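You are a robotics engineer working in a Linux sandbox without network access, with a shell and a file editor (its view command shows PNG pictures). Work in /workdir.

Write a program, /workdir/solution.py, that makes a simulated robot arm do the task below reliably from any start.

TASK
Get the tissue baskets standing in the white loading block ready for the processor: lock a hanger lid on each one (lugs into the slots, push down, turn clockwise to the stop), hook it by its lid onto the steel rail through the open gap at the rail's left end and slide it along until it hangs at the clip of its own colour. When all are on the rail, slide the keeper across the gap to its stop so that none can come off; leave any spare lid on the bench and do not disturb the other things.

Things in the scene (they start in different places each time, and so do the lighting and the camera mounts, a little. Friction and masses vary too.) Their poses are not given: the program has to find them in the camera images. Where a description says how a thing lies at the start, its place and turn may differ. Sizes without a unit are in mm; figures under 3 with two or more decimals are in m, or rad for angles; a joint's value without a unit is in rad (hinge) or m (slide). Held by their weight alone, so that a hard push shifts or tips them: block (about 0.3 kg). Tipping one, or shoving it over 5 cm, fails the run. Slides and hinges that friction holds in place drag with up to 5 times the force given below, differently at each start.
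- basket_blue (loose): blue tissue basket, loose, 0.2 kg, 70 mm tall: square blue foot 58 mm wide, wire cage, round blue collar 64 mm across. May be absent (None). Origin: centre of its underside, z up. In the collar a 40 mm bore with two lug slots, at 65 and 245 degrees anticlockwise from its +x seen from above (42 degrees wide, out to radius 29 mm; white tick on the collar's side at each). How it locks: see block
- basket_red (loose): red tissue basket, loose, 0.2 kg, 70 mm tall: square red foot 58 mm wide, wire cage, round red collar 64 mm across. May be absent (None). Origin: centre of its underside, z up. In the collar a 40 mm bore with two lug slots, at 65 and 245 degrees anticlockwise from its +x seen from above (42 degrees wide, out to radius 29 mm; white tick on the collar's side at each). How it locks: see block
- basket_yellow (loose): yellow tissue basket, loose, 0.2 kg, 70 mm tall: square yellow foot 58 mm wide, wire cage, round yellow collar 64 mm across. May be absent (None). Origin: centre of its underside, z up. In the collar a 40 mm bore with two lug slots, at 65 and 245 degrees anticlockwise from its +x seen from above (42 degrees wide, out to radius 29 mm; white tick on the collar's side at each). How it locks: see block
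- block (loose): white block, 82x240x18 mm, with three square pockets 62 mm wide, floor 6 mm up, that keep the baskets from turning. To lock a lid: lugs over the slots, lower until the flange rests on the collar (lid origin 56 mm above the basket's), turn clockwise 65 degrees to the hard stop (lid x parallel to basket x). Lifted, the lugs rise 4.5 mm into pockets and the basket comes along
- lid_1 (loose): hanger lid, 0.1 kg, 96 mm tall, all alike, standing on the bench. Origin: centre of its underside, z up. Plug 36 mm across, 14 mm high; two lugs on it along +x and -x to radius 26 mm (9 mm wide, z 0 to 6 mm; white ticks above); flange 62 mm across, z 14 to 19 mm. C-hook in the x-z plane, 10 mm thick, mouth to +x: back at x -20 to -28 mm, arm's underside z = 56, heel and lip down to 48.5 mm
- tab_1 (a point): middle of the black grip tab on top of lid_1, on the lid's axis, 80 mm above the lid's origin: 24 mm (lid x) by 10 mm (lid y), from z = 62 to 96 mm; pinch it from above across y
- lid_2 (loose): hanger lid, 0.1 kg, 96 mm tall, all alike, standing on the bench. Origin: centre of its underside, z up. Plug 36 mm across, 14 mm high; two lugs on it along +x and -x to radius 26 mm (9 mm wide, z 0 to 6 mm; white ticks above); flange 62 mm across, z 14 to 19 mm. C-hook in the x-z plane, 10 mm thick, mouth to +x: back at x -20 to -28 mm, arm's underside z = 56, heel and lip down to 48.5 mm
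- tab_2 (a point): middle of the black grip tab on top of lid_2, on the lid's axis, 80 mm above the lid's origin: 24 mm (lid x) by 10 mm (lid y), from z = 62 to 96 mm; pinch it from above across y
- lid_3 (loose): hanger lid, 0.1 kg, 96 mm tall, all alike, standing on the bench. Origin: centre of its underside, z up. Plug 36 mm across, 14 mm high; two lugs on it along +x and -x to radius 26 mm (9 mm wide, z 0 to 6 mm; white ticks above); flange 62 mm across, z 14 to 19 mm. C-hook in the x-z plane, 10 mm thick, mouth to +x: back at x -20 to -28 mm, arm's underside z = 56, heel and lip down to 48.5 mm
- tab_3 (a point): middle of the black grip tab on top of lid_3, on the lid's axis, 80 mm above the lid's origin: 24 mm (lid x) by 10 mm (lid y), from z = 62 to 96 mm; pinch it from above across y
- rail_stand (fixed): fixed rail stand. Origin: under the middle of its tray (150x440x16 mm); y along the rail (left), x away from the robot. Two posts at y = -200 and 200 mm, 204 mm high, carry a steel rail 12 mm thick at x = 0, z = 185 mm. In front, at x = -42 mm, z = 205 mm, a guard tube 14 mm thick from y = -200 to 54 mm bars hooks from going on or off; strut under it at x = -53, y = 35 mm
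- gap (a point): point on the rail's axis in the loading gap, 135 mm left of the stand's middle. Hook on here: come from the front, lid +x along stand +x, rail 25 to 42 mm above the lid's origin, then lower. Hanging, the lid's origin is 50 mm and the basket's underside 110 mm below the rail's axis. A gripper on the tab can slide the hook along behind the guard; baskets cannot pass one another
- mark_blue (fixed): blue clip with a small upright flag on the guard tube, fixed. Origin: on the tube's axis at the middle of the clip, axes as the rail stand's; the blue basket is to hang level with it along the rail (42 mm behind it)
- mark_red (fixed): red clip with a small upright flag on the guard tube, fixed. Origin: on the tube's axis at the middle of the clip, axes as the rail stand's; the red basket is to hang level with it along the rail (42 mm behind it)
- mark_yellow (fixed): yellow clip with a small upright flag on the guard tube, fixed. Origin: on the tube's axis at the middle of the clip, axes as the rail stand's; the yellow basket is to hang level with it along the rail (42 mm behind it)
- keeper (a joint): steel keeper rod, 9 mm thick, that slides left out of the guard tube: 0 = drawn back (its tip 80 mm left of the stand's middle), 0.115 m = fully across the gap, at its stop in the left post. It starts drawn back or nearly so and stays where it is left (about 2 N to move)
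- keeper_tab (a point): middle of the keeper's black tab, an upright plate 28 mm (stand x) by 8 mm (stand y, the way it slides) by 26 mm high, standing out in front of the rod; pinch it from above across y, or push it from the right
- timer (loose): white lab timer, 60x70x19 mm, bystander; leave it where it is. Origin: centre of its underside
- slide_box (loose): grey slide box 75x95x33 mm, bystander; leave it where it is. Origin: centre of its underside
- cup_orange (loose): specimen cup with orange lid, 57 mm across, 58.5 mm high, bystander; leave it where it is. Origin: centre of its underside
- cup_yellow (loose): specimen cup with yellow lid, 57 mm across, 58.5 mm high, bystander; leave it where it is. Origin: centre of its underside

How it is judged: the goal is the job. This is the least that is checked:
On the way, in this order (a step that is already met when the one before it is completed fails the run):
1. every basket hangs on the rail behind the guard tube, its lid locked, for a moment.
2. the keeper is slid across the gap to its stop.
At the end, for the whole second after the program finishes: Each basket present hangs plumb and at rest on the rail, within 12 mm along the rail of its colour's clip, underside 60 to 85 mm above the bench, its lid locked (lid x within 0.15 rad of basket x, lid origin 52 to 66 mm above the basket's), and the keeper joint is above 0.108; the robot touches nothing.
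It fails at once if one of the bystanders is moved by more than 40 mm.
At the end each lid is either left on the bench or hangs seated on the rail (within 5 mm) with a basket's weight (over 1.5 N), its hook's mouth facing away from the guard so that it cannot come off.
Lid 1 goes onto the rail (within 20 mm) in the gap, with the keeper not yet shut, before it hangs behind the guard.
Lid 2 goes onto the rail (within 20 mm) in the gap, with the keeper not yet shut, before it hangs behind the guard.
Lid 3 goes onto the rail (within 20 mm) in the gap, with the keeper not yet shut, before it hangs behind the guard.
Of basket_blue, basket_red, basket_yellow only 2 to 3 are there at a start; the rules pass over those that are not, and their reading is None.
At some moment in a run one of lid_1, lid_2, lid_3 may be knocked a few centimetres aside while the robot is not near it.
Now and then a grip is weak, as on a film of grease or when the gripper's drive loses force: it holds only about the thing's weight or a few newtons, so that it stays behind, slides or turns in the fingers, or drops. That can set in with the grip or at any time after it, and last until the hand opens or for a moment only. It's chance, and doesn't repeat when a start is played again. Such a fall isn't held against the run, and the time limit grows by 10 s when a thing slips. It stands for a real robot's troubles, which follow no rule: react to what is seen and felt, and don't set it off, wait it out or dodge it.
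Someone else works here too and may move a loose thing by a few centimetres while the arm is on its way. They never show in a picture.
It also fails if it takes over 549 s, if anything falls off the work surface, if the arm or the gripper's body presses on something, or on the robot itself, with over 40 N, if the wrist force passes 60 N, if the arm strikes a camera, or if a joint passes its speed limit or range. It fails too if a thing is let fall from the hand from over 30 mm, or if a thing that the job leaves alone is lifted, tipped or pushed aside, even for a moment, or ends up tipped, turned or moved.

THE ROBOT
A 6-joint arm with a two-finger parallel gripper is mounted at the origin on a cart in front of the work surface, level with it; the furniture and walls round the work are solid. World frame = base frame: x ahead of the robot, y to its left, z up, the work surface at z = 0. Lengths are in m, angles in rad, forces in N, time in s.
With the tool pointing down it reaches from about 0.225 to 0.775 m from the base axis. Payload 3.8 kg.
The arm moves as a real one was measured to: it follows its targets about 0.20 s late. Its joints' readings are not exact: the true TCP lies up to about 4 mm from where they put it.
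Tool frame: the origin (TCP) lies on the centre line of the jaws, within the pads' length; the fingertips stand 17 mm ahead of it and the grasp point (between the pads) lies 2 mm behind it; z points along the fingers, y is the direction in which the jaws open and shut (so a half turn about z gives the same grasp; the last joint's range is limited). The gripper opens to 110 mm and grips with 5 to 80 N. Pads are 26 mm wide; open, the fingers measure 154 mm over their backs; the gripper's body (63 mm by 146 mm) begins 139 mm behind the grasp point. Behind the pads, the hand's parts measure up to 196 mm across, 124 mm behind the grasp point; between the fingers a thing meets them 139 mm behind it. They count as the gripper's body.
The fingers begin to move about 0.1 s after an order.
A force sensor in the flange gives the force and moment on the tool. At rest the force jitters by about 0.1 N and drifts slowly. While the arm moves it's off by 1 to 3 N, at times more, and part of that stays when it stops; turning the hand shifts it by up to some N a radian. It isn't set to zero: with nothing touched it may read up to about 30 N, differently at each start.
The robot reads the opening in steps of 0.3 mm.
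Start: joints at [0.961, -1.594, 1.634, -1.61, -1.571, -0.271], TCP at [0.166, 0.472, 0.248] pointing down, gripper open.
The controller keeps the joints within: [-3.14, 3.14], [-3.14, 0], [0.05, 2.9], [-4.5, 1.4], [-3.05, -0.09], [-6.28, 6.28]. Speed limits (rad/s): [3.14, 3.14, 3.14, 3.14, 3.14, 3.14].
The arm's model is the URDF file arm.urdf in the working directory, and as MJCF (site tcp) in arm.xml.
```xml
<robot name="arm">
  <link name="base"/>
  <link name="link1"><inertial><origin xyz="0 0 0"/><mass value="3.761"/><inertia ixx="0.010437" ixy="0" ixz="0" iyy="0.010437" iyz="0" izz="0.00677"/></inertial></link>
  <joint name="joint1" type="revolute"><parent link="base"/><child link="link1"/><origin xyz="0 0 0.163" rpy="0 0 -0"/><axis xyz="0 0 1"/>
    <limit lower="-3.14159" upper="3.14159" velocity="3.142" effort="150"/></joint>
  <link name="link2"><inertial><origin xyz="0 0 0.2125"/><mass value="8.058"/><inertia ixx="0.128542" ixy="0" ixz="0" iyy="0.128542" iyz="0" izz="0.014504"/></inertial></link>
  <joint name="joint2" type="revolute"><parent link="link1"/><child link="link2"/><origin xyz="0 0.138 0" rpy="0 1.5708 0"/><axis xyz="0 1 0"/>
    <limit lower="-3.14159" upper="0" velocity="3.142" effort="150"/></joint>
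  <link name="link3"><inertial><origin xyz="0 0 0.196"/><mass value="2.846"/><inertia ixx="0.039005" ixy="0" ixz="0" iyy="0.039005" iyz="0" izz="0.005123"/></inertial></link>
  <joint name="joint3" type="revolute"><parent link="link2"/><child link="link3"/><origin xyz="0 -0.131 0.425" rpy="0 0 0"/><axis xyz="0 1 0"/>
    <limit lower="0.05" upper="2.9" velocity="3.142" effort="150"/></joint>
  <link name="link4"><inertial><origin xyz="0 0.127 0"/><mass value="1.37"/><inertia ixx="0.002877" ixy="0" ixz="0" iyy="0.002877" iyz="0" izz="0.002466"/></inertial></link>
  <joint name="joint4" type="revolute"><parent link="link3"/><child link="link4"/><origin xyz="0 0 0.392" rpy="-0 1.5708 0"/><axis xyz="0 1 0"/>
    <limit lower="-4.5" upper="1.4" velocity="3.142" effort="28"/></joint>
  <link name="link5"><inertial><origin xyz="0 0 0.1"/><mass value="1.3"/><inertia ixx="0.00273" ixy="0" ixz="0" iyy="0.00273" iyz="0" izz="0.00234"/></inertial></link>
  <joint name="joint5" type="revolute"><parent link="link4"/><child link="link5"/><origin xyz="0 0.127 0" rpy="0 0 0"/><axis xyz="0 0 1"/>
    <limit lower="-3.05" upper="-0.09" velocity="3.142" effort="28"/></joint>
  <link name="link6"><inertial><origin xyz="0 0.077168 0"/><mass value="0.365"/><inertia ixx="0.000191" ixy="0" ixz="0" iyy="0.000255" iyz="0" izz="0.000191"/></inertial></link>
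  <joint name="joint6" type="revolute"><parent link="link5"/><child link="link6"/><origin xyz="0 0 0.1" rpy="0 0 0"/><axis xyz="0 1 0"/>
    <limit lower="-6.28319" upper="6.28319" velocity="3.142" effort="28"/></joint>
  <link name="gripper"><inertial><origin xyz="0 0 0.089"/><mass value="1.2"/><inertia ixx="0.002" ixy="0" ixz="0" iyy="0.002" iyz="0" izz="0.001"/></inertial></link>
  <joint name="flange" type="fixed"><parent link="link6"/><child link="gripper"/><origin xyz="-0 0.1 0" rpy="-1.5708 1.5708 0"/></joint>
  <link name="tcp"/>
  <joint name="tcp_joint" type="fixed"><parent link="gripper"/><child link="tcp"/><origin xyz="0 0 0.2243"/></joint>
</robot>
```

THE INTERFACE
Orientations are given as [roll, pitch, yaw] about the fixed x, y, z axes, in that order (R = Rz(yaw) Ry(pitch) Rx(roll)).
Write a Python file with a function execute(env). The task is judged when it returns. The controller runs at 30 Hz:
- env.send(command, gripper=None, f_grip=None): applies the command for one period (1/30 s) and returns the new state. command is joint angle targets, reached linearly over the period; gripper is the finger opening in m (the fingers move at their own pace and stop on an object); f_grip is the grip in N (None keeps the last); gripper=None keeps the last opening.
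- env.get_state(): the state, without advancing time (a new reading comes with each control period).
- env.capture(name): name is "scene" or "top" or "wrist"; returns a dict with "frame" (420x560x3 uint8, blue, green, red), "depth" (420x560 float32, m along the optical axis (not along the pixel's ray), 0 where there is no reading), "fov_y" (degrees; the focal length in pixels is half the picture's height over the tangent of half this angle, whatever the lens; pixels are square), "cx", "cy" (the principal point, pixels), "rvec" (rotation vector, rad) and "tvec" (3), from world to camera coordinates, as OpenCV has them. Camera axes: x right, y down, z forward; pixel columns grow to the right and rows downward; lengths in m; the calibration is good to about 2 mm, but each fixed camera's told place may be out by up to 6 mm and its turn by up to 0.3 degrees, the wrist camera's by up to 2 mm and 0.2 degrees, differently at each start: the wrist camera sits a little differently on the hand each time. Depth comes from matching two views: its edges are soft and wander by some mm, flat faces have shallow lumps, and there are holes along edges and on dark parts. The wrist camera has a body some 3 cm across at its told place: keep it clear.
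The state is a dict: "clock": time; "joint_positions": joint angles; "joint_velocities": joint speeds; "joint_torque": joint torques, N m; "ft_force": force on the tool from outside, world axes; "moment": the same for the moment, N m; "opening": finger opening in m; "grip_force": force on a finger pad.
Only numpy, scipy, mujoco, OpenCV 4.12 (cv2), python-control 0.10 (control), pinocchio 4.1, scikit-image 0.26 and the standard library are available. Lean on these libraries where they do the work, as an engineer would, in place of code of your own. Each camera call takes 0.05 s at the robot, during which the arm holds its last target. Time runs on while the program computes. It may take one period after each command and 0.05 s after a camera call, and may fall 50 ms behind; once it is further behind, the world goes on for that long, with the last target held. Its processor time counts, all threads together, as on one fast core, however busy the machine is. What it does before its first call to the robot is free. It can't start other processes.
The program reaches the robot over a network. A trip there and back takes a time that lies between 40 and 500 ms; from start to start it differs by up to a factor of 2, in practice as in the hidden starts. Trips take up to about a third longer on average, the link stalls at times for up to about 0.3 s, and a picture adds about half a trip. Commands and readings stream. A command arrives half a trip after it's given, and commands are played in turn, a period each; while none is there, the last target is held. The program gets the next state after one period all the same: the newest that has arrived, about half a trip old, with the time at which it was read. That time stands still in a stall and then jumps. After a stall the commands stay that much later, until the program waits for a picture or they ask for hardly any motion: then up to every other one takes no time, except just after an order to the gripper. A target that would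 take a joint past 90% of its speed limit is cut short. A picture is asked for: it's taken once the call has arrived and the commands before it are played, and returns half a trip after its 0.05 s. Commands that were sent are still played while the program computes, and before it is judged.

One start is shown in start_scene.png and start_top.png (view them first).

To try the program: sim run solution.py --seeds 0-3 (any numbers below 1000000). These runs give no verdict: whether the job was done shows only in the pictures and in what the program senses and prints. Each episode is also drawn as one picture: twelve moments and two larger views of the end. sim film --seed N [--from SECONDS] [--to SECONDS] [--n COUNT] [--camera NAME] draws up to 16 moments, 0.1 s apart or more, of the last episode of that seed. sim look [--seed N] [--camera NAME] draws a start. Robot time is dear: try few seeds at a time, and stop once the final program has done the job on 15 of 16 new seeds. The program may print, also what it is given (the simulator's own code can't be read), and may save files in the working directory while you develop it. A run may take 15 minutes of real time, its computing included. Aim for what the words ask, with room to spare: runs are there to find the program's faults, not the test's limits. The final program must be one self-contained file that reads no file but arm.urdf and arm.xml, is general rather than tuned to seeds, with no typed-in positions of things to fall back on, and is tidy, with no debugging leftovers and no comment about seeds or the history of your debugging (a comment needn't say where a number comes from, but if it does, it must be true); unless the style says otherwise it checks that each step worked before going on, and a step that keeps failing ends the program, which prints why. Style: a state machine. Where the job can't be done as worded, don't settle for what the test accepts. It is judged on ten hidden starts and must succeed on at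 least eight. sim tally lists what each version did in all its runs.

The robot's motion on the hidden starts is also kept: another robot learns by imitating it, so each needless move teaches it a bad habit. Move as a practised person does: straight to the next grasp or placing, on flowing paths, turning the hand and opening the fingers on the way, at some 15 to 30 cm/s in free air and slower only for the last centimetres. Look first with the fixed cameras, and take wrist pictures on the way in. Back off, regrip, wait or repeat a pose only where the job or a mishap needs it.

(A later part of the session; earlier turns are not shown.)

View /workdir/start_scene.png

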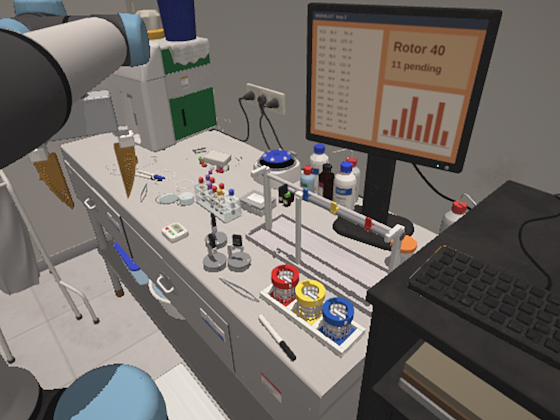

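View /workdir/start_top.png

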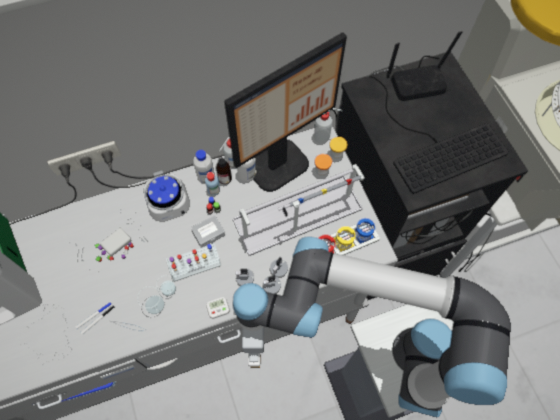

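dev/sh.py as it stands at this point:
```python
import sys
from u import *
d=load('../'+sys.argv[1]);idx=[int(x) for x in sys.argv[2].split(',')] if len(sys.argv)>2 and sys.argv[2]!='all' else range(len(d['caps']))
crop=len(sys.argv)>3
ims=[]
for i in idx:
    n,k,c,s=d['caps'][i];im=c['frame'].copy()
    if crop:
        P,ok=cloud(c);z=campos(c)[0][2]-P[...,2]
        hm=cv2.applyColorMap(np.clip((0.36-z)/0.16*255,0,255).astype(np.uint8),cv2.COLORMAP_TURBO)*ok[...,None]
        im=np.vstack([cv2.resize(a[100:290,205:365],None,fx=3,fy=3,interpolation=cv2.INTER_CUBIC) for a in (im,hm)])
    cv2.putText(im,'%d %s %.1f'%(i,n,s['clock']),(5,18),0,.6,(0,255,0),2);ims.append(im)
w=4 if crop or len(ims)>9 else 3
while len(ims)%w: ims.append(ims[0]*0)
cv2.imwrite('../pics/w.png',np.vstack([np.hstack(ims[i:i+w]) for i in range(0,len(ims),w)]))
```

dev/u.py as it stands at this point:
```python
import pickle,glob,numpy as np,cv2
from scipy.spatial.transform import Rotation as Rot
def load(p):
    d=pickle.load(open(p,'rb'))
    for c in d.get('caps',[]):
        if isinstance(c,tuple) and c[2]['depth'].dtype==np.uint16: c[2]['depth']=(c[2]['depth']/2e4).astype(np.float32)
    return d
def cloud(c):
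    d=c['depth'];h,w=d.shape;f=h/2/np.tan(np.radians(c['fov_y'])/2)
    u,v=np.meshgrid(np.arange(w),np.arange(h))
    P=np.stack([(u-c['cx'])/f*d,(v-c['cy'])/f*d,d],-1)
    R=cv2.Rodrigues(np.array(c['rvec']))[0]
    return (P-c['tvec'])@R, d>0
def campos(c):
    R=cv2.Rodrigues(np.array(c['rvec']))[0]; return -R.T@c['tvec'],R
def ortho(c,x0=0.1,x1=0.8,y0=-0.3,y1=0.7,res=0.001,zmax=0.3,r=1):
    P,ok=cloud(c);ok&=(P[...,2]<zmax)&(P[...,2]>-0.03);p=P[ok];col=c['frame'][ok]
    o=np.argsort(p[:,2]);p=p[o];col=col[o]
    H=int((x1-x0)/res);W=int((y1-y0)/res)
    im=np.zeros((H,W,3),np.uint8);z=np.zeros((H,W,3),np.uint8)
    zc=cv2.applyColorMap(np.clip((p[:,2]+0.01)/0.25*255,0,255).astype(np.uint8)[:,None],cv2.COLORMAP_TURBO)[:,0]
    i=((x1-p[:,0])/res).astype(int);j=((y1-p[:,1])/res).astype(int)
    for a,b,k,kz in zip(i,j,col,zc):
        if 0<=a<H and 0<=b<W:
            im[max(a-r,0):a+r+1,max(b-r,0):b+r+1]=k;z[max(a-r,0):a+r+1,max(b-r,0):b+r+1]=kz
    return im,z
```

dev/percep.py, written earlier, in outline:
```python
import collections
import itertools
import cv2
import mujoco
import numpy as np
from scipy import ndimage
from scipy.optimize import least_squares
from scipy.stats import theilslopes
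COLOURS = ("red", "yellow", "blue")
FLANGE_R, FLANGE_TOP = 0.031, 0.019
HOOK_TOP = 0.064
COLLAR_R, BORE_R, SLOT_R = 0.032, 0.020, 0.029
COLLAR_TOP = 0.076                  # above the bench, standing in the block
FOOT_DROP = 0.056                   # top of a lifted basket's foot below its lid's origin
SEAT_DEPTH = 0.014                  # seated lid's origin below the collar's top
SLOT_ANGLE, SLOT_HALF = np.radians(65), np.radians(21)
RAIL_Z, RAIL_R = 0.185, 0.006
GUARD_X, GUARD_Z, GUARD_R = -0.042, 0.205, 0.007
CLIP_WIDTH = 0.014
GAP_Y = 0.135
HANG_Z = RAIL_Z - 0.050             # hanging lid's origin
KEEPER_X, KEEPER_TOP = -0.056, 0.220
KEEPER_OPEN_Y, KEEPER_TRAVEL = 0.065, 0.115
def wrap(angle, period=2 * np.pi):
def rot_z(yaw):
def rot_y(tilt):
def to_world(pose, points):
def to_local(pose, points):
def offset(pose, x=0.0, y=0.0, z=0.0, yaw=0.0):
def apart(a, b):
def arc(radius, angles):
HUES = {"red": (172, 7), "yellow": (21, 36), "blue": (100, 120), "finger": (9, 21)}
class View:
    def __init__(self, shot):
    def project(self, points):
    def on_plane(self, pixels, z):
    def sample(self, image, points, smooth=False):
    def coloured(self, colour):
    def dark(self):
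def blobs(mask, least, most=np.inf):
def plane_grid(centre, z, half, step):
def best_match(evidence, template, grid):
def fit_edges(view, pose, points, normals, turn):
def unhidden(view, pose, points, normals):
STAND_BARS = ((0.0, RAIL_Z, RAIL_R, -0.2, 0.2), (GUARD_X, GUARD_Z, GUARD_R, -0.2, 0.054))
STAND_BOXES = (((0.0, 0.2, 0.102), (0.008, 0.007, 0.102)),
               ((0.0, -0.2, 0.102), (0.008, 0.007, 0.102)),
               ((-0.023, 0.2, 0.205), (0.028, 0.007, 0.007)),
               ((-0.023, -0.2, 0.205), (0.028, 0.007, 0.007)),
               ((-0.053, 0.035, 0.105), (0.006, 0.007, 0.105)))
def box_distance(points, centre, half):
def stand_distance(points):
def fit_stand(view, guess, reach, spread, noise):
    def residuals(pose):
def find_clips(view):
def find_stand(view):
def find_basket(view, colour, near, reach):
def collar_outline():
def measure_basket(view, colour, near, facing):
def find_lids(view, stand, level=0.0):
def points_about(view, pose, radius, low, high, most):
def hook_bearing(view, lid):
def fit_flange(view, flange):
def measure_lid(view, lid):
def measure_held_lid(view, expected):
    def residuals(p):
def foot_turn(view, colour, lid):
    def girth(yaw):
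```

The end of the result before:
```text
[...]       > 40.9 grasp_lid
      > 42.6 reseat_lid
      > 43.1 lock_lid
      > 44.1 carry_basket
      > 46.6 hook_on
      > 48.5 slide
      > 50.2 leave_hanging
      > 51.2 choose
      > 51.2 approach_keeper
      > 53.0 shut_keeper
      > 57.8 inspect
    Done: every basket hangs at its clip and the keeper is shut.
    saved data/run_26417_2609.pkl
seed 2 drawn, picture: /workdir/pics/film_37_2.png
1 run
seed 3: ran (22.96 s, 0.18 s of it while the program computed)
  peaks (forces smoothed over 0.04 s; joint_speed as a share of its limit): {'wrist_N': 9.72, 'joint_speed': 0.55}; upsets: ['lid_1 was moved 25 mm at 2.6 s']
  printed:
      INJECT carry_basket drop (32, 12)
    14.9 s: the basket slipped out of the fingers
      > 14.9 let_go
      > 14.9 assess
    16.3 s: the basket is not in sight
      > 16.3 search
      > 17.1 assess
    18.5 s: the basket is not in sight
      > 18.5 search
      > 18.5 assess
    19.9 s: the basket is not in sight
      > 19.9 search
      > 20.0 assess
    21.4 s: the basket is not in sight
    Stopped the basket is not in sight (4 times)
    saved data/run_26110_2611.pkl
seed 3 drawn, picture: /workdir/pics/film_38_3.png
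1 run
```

```bash
cd /workdir/dev; python sh.py data/run_26417_2609.pkl 3,4,5; cp ../pics/w.png ../pics/w2.png; python sh.py data/run_26110_2611.pkl 4,5,6; python -c "
import cv2,numpy as np
cv2.imwrite('../pics/w.png',np.vstack([cv2.imread('../pics/w2.png'),cv2.imread('../pics/w.png')]))"
```

View /workdir/pics/w.png

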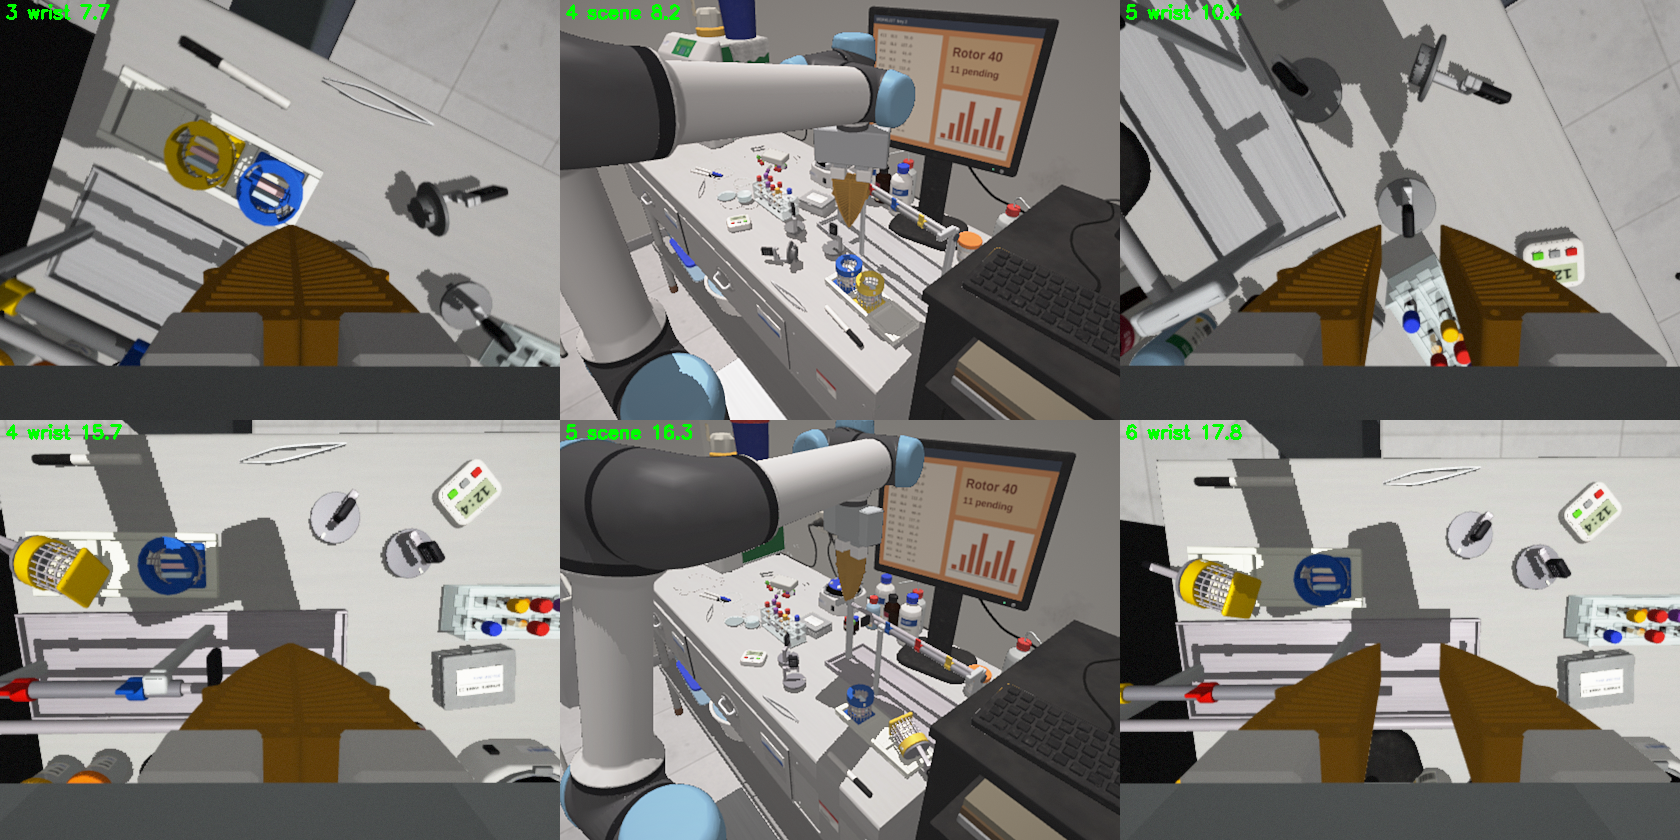

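```bash
cd /workdir; cat > dev/weak.py <<'E'
import sys,numpy as np
from u import load
for f in sys.argv[1:]:
    L=load(f)['log'];T=np.array([s['clock'] for *_,s in L]);G=np.array([s['grip_force'] for *_,s in L]);O=np.array([s['opening'] for *_,s in L]);C=np.array([g==0 for _,g,*_ in L])
    from scipy import ndimage
    lab,k=ndimage.label((O<.011)&(O>.005)&(G<13)&(G>0.5))
    print(f,[(round(T[lab==i][0],1),round(np.ptp(T[lab==i]),2),round(np.median(G[lab==i]),1)) for i in range(1,k+1) if (lab==i).sum()>2])
E
sim run dev/try.py --seeds 12-23 > /tmp/b.txt; sed -E 's/(\.[0-9]{4})[0-9]+(e-[0-9]+)?/\1\2/g' /tmp/b.txt | grep -v -e drawn -e ' stand \[' -e ' rail 0.13[45]' -e ' hang ' -e 'keeper 0.17'
```

```text
seed 12: ran (3.84 s)
  peaks (forces smoothed over 0.04 s; joint_speed as a share of its limit): {'wrist_N': 0.03, 'joint_speed': 0.0}
  printed:
    0.4 s: the rail stand is not found
    1.1 s: the rail stand is not found
    1.7 s: the rail stand is not found
    2.4 s: the rail stand is not found
    Stopped: the rail stand is not found (4 times)
    saved data/run_26522_2705.pkl
seed 13: ran (66.84 s, 0.24 s of it while the program computed)
  peaks (forces smoothed over 0.04 s; joint_speed as a share of its limit): {'wrist_N': 12.09, 'joint_speed': 0.61}; upsets: ['lid_1 was moved 32 mm at 2.2 s', 'lid_1 knocked at 53.4 s']
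  printed:
       grip [-0.0007 -0.0004  0.0844  0.    ] collar [0.4493 0.0984 0.0794 0.0921]
       grip [-0.001  -0.0007  0.0845  0.    ] foot -6.8105e-05
       grip [-0.0004 -0.0003  0.0851  0.    ] collar [0.4427 0.1733 0.0793 0.0938]
       grip [-0.0006 -0.0006  0.0851  0.    ] foot -4.6345e-05
       grip [-0.0014 -0.0009  0.0846  0.    ] collar [0.4561 0.0236 0.0794 0.0803]
       grip [-0.0005 -0.0006  0.0847  0.    ] foot -4.8506e-05
       keeper True 0.0813 0.1786 [-1.   1.4  9.5]
       inspect 3 blue -0.001
       inspect 3 red 0.0009
       inspect 3 yellow -0.0015
    Done: every basket hangs at its clip and the keeper is shut.
    saved data/run_26771_2703.pkl
seed 14: ran (88.62 s, 0.28 s of it while the program computed)
  peaks (forces smoothed over 0.04 s; joint_speed as a share of its limit): {'wrist_N': 36.02, 'joint_speed': 0.65}; upsets: ['lid_3 knocked at 75.0 s']
  printed:
       grip [0.     0.0003 0.0846 0.    ] collar [0.451  0.1552 0.0783 0.1382]
    10.8 s: the lid does not seat on the collar
       grip [-0.0004  0.0003  0.0843  0.    ] foot -6.2016e-05
       grip [0.0001 0.0001 0.0847 0.    ] collar [0.4721 0.006  0.0785 0.1408]
       grip [-0.0003  0.0003  0.0848  0.    ] foot -6.9330e-05
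       grip [-0.0002  0.0003  0.0845  0.    ] collar [0.4615 0.0806 0.0784 0.1401]
       grip [-0.0005  0.0003  0.0846  0.    ] foot -7.0131e-05
       keeper True 0.0762 0.1784 [ 3.5 -5.1  3. ]
       inspect 13 yellow -0.0011
       inspect 13 blue -0.0014
       inspect 13 red -0.0029
    Done: every basket hangs at its clip and the keeper is shut.
    saved data/run_26872_2704.pkl
seed 15: ran (4.32 s)
  peaks (forces smoothed over 0.04 s; joint_speed as a share of its limit): {'wrist_N': 0.03, 'joint_speed': 0.0}
  printed:
    0.5 s: the rail stand is not found
    1.3 s: the rail stand is not found
    2.0 s: the rail stand is not found
    2.8 s: the rail stand is not found
    Stopped: the rail stand is not found (4 times)
    saved data/run_26524_2707.pkl
seed 16: ran (62.66 s, 0.27 s of it while the program computed)
  peaks (forces smoothed over 0.04 s; joint_speed as a share of its limit): {'wrist_N': 13.44, 'joint_speed': 0.59}; upsets: ['lid_1 was moved 20 mm at 2.7 s']
  printed:
    6.3 s: the lid slipped out of the fingers
       grip [-0.0004  0.0007  0.0847  0.    ] collar [0.4421 0.0117 0.0804 0.1678]
       grip [-0.0007  0.0006  0.0848  0.    ] foot -5.5457e-05
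       grip [-0.001   0.0012  0.0843  0.    ] collar [0.4174 0.16   0.0801 0.1671]
    37.9 s: the lid does not seat on the collar
       grip [-0.0002  0.0008  0.0845  0.    ] foot -6.6652e-05
       keeper True 0.0646 0.1795 [ 2.7 -6.4 10.1]
       inspect 3 blue 0.003
       inspect 3 yellow 0.0016
    Done: every basket hangs at its clip and the keeper is shut.
    saved data/run_26846_2736.pkl
seed 17: ran (75.48 s, 0.31 s of it while the program computed)
  peaks (forces smoothed over 0.04 s; joint_speed as a share of its limit): {'wrist_N': 19.36, 'joint_speed': 0.65}; upsets: ['lid_2 knocked at 44.3 s']
  printed:
       grip [0.0029 0.0007 0.0841 0.0449] collar [ 0.4508  0.0943  0.0801 -0.0492]
       grip [0.0024 0.0005 0.0843 0.0449] foot -8.3506e-05
       grip [-0.0002  0.0007  0.0843  0.    ] collar [ 0.4545  0.1695  0.0803 -0.0483]
       grip [-0.0004  0.0008  0.0845  0.    ] foot -7.1639e-05
       grip [0.0028 0.0007 0.0842 0.0481] collar [ 0.447   0.019   0.08   -0.0483]
       grip [0.0023 0.0006 0.0845 0.0481] foot -8.6549e-05
       keeper True 0.0754 0.1788 [ 1.7 -9.8  5.1]
       inspect 3 red 0.0014
       inspect 3 yellow 0.0026
       inspect 3 blue -0.0009
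    Done: every basket hangs at its clip and the keeper is shut.
    saved data/run_26826_2739.pkl
seed 18: ran (58.37 s, 0.23 s of it while the program computed)
  peaks (forces smoothed over 0.04 s; joint_speed as a share of its limit): {'wrist_N': 17.64, 'joint_speed': 0.57}; upsets: ['lid_1 was moved 35 mm at 3.0 s', 'lid_2 knocked at 30.7 s']
  printed:
       grip [-0.0002  0.0004  0.0847  0.    ] collar [ 0.4399  0.0222  0.0796 -0.1328]
    14.0 s: the lid does not seat on the collar
       grip [-0.001   0.0003  0.0847  0.    ] foot -5.8442e-05
       grip [-0.0004  0.0005  0.0848  0.    ] collar [ 0.461   0.1714  0.0799 -0.1487]
       grip [-0.0008  0.0002  0.0849  0.    ] foot -0.0255
       keeper True 0.0643 0.1795 [ -5.9 -20.6   7.1]
       inspect 3 red -0.0002
       inspect 3 blue 0.0005
    Done: every basket hangs at its clip and the keeper is shut.
    saved data/run_27088_2768.pkl
seed 19: ran (56.19 s, 0.3 s of it while the program computed)
  peaks (forces smoothed over 0.04 s; joint_speed as a share of its limit): {'wrist_N': 12.93, 'joint_speed': 0.64}; upsets: ['lid_3 knocked at 13.6 s']
  printed:
       grip [0.0001 0.0016 0.0845 0.    ] collar [ 0.4291  0.0221  0.0791 -0.1636]
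       grip [-0.0003  0.0013  0.0847  0.    ] foot -4.1555e-05
       grip [0.0004 0.0017 0.0843 0.    ] collar [ 0.4539  0.1707  0.0792 -0.1723]
       grip [-0.0001  0.0014  0.0843  0.    ] foot -4.4338e-05
       keeper True 0.0653 0.1800 [ -5.5 -12.5  11.6]
       inspect 3 blue -0.0005
       inspect 3 red -0.0014
    Done: every basket hangs at its clip and the keeper is shut.
    saved data/run_27122_2778.pkl
seed 20: ran (73.8 s, 0.27 s of it while the program computed)
  peaks (forces smoothed over 0.04 s; joint_speed as a share of its limit): {'wrist_N': 17.26, 'joint_speed': 0.65}; upsets: ['lid_1 was moved 26 mm at 2.7 s']
  printed:
       grip [-0.0005  0.001   0.0849  0.    ] collar [ 0.4479  0.1735  0.0805 -0.0154]
       grip [-0.0008  0.0005  0.0851  0.    ] foot -5.3176e-05
       grip [0.0031 0.001  0.0841 0.044 ] collar [ 0.4466  0.0984  0.0803 -0.0192]
       grip [0.0025 0.0005 0.0843 0.044 ] foot -0.0254
       grip [-0.0005  0.0008  0.0847  0.    ] collar [ 0.4448  0.0233  0.0802 -0.0224]
       grip [-0.0007  0.0003  0.0848  0.    ] foot -5.7432e-05
       keeper True 0.0829 0.1797 [  0.1 -18.2   9.2]
       inspect 3 yellow 0.0017
       inspect 3 blue -0.0015
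       inspect 3 red 0.001
    Done: every basket hangs at its clip and the keeper is shut.
    saved data/run_27198_2788.pkl
seed 21: ran (65.45 s, 0.18 s of it while the program computed)
  peaks (forces smoothed over 0.04 s; joint_speed as a share of its limit): {'wrist_N': 17.6, 'joint_speed': 0.46}; upsets: ['lid_1 knocked at 46.1 s']
  printed:
       grip [0.0002 0.0004 0.0844 0.    ] collar [ 0.4438  0.0507  0.0786 -0.1387]
       grip [0.     0.0005 0.0846 0.    ] foot -4.7314e-05
       grip [-0.0007  0.0003  0.0894  0.    ] collar [ 0.4652  0.1996  0.0788 -0.1383]
       grip [-0.001   0.0003  0.0897  0.    ] foot -5.1200e-05
       keeper True 0.0753 0.1792 [-8.2 -9.6  5.8]
       inspect 19 yellow 0.0005
       inspect 19 blue -0.004
    Done: every basket hangs at its clip and the keeper is shut.
    saved data/run_27218_2796.pkl
seed 22: ran (56.43 s, 0.2 s of it while the program computed)
  peaks (forces smoothed over 0.04 s; joint_speed as a share of its limit): {'wrist_N': 11.09, 'joint_speed': 0.61}
  printed:
       grip [-0.0008  0.0001  0.0843  0.    ] collar [ 0.4372  0.1112  0.0774 -0.1081]
       grip [-0.0008  0.0003  0.0844  0.    ] foot -5.3494e-05
       grip [-0.0004  0.0004  0.0844  0.    ] collar [ 0.4456  0.186   0.0774 -0.1101]
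       grip [-0.0005  0.0003  0.0846  0.    ] foot -5.7036e-05
       keeper True 0.0682 0.1788 [ -1.  -12.7  -3. ]
       inspect 3 red -0.0005
       inspect 3 blue -0.0094
    46.7 s: a basket has left its clip
       inspect 3 red -0.0007
       inspect 3 blue -0.0031
    Done: every basket hangs at its clip and the keeper is shut.
    saved data/run_27374_2809.pkl
seed 23: ran (54.38 s, 0.23 s of it while the program computed)
  peaks (forces smoothed over 0.04 s; joint_speed as a share of its limit): {'wrist_N': 16.23, 'joint_speed': 0.58}; upsets: ['lid_1 was moved 27 mm at 2.8 s', 'lid_3 knocked at 36.3 s']
  printed:
       grip [-0.0001  0.      0.0846  0.    ] collar [ 0.4553  0.0076  0.0801 -0.1001]
       grip [-0.0005  0.0004  0.0848  0.    ] foot -5.9028e-05
       grip [0.0001 0.0003 0.0847 0.    ] collar [ 0.4703  0.1576  0.0802 -0.1049]
       creep turn
       grip [-0.0002  0.0003  0.0848  0.    ] foot -6.6442e-05
       keeper True 0.0649 0.1792 [-16.8  -4.    6.3]
       inspect 3 yellow -0.0
       inspect 3 blue 0.0015
    Done: every basket hangs at its clip and the keeper is shut.
    saved data/run_27377_2817.pkl
12 run
```

```bash
cd /workdir/dev; grep -A22 '^seed 22' /tmp/b.txt | grep -e hang -e stand; python - <<'E'
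from u import load
from percep import *
ims=[]
for f,i in (('26522_2705',0),('26524_2707',0),('27374_2809',0),('27374_2809',14)):
    d=load('../data/run_%s.pkl'%f);v=View(d['caps'][i][2]);print(f,d['caps'][i][0],v.bench,v.light)
    ims.append(cv2.resize(v.frame[160:290,260:410],None,fx=6,fy=6,interpolation=cv2.INTER_CUBIC))
    if f[1]=='6':
      for c in COLOURS:
        for r,cc in blobs(v.coloured(c),5,400):
            if 280<cc.mean()<420 and 170<r.mean()<260: print('  ',c,len(r),round(cc.mean()),round(r.mean()),np.mean(abs(v.height[r,cc]-GUARD_Z)<.03).round(2),np.mean(np.isnan(v.height[r,cc])).round(2),v.on_plane([cc.mean(),r.mean()],v.bench+.212).round(3))
      print(find_clips(v))
cv2.imwrite('../pics/w.png',np.vstack([np.hstack(ims[:2]),np.hstack(ims[2:])]))
E
python pl.py data/run_26872_2704.pkl 5 22; cp ../pics/p.png ../pics/p1.png; python pl.py data/run_26846_2736.pkl 30 47; cp ../pics/p.png ../pics/p2.png; python pl.py data/run_27088_2768.pkl 5 22; python -c "
import cv2,numpy as np
cv2.imwrite('../pics/p.png',np.vstack([np.vstack([a[200:600],a[800:]]) for a in (cv2.imread('../pics/%s.png'%n) for n in ('p1','p2','p'))]))"
```

View /workdir/pics/w.png

View /workdir/pics/p.png

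```text
       stand [0.6053 0.1774 0.0018 0.018 ] 0.84
       hang -0.14481984012684782 -0.14337770426878454
       stand [0.6052 0.1774 0.0019 0.0195] 0.86
       hang -0.06483650077975234 -0.06485494932874916
       stand [0.6043 0.179  0.0016 0.0215] 0.79
       hang -0.06763073231880723 -0.06578732908453448
    Done: every basket hangs at its clip and the keeper is shut.
26522_2705 scene -0.0015558114973828197 215.0
   red 65 312 172 0.0 0.06 [0.63 0.29 0.21]
   red 8 318 190 0.25 0.75 [0.573 0.213 0.21 ]
   red 7 321 195 1.0 0.0 [0.564 0.193 0.21 ]
   red 5 317 198 0.8 0.2 [0.549 0.191 0.21 ]
   yellow 60 341 210 0.78 0.22 [0.553 0.12  0.21 ]
   blue 113 351 170 0.0 0.05 [0.712 0.229 0.21 ]
   blue 17 320 173 0.0 0.0 [0.64 0.27 0.21]
   blue 10 352 193 0.0 0.0 [0.626 0.151 0.21 ]
   blue 76 372 229 0.64 0.36 [0.547 0.03  0.21 ]
None
26524_2707 scene -0.0005393241299316287 224.0
   red 60 303 175 0.0 0.07 [0.621 0.285 0.211]
   red 8 322 182 0.0 0.0 [0.63  0.225 0.211]
   red 77 371 226 0.66 0.3 [0.557 0.024 0.211]
   yellow 50 315 192 0.8 0.16 [0.577 0.203 0.211]
   blue 108 342 173 0.0 0.05 [0.705 0.224 0.211]
   blue 31 310 177 0.0 0.0 [0.628 0.265 0.211]
   blue 108 340 203 0.44 0.25 [0.583 0.129 0.211]
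None
27374_2809 scene -0.00212661805562675 222.0
27374_2809 scene -0.0022896025329828262 230.0
```

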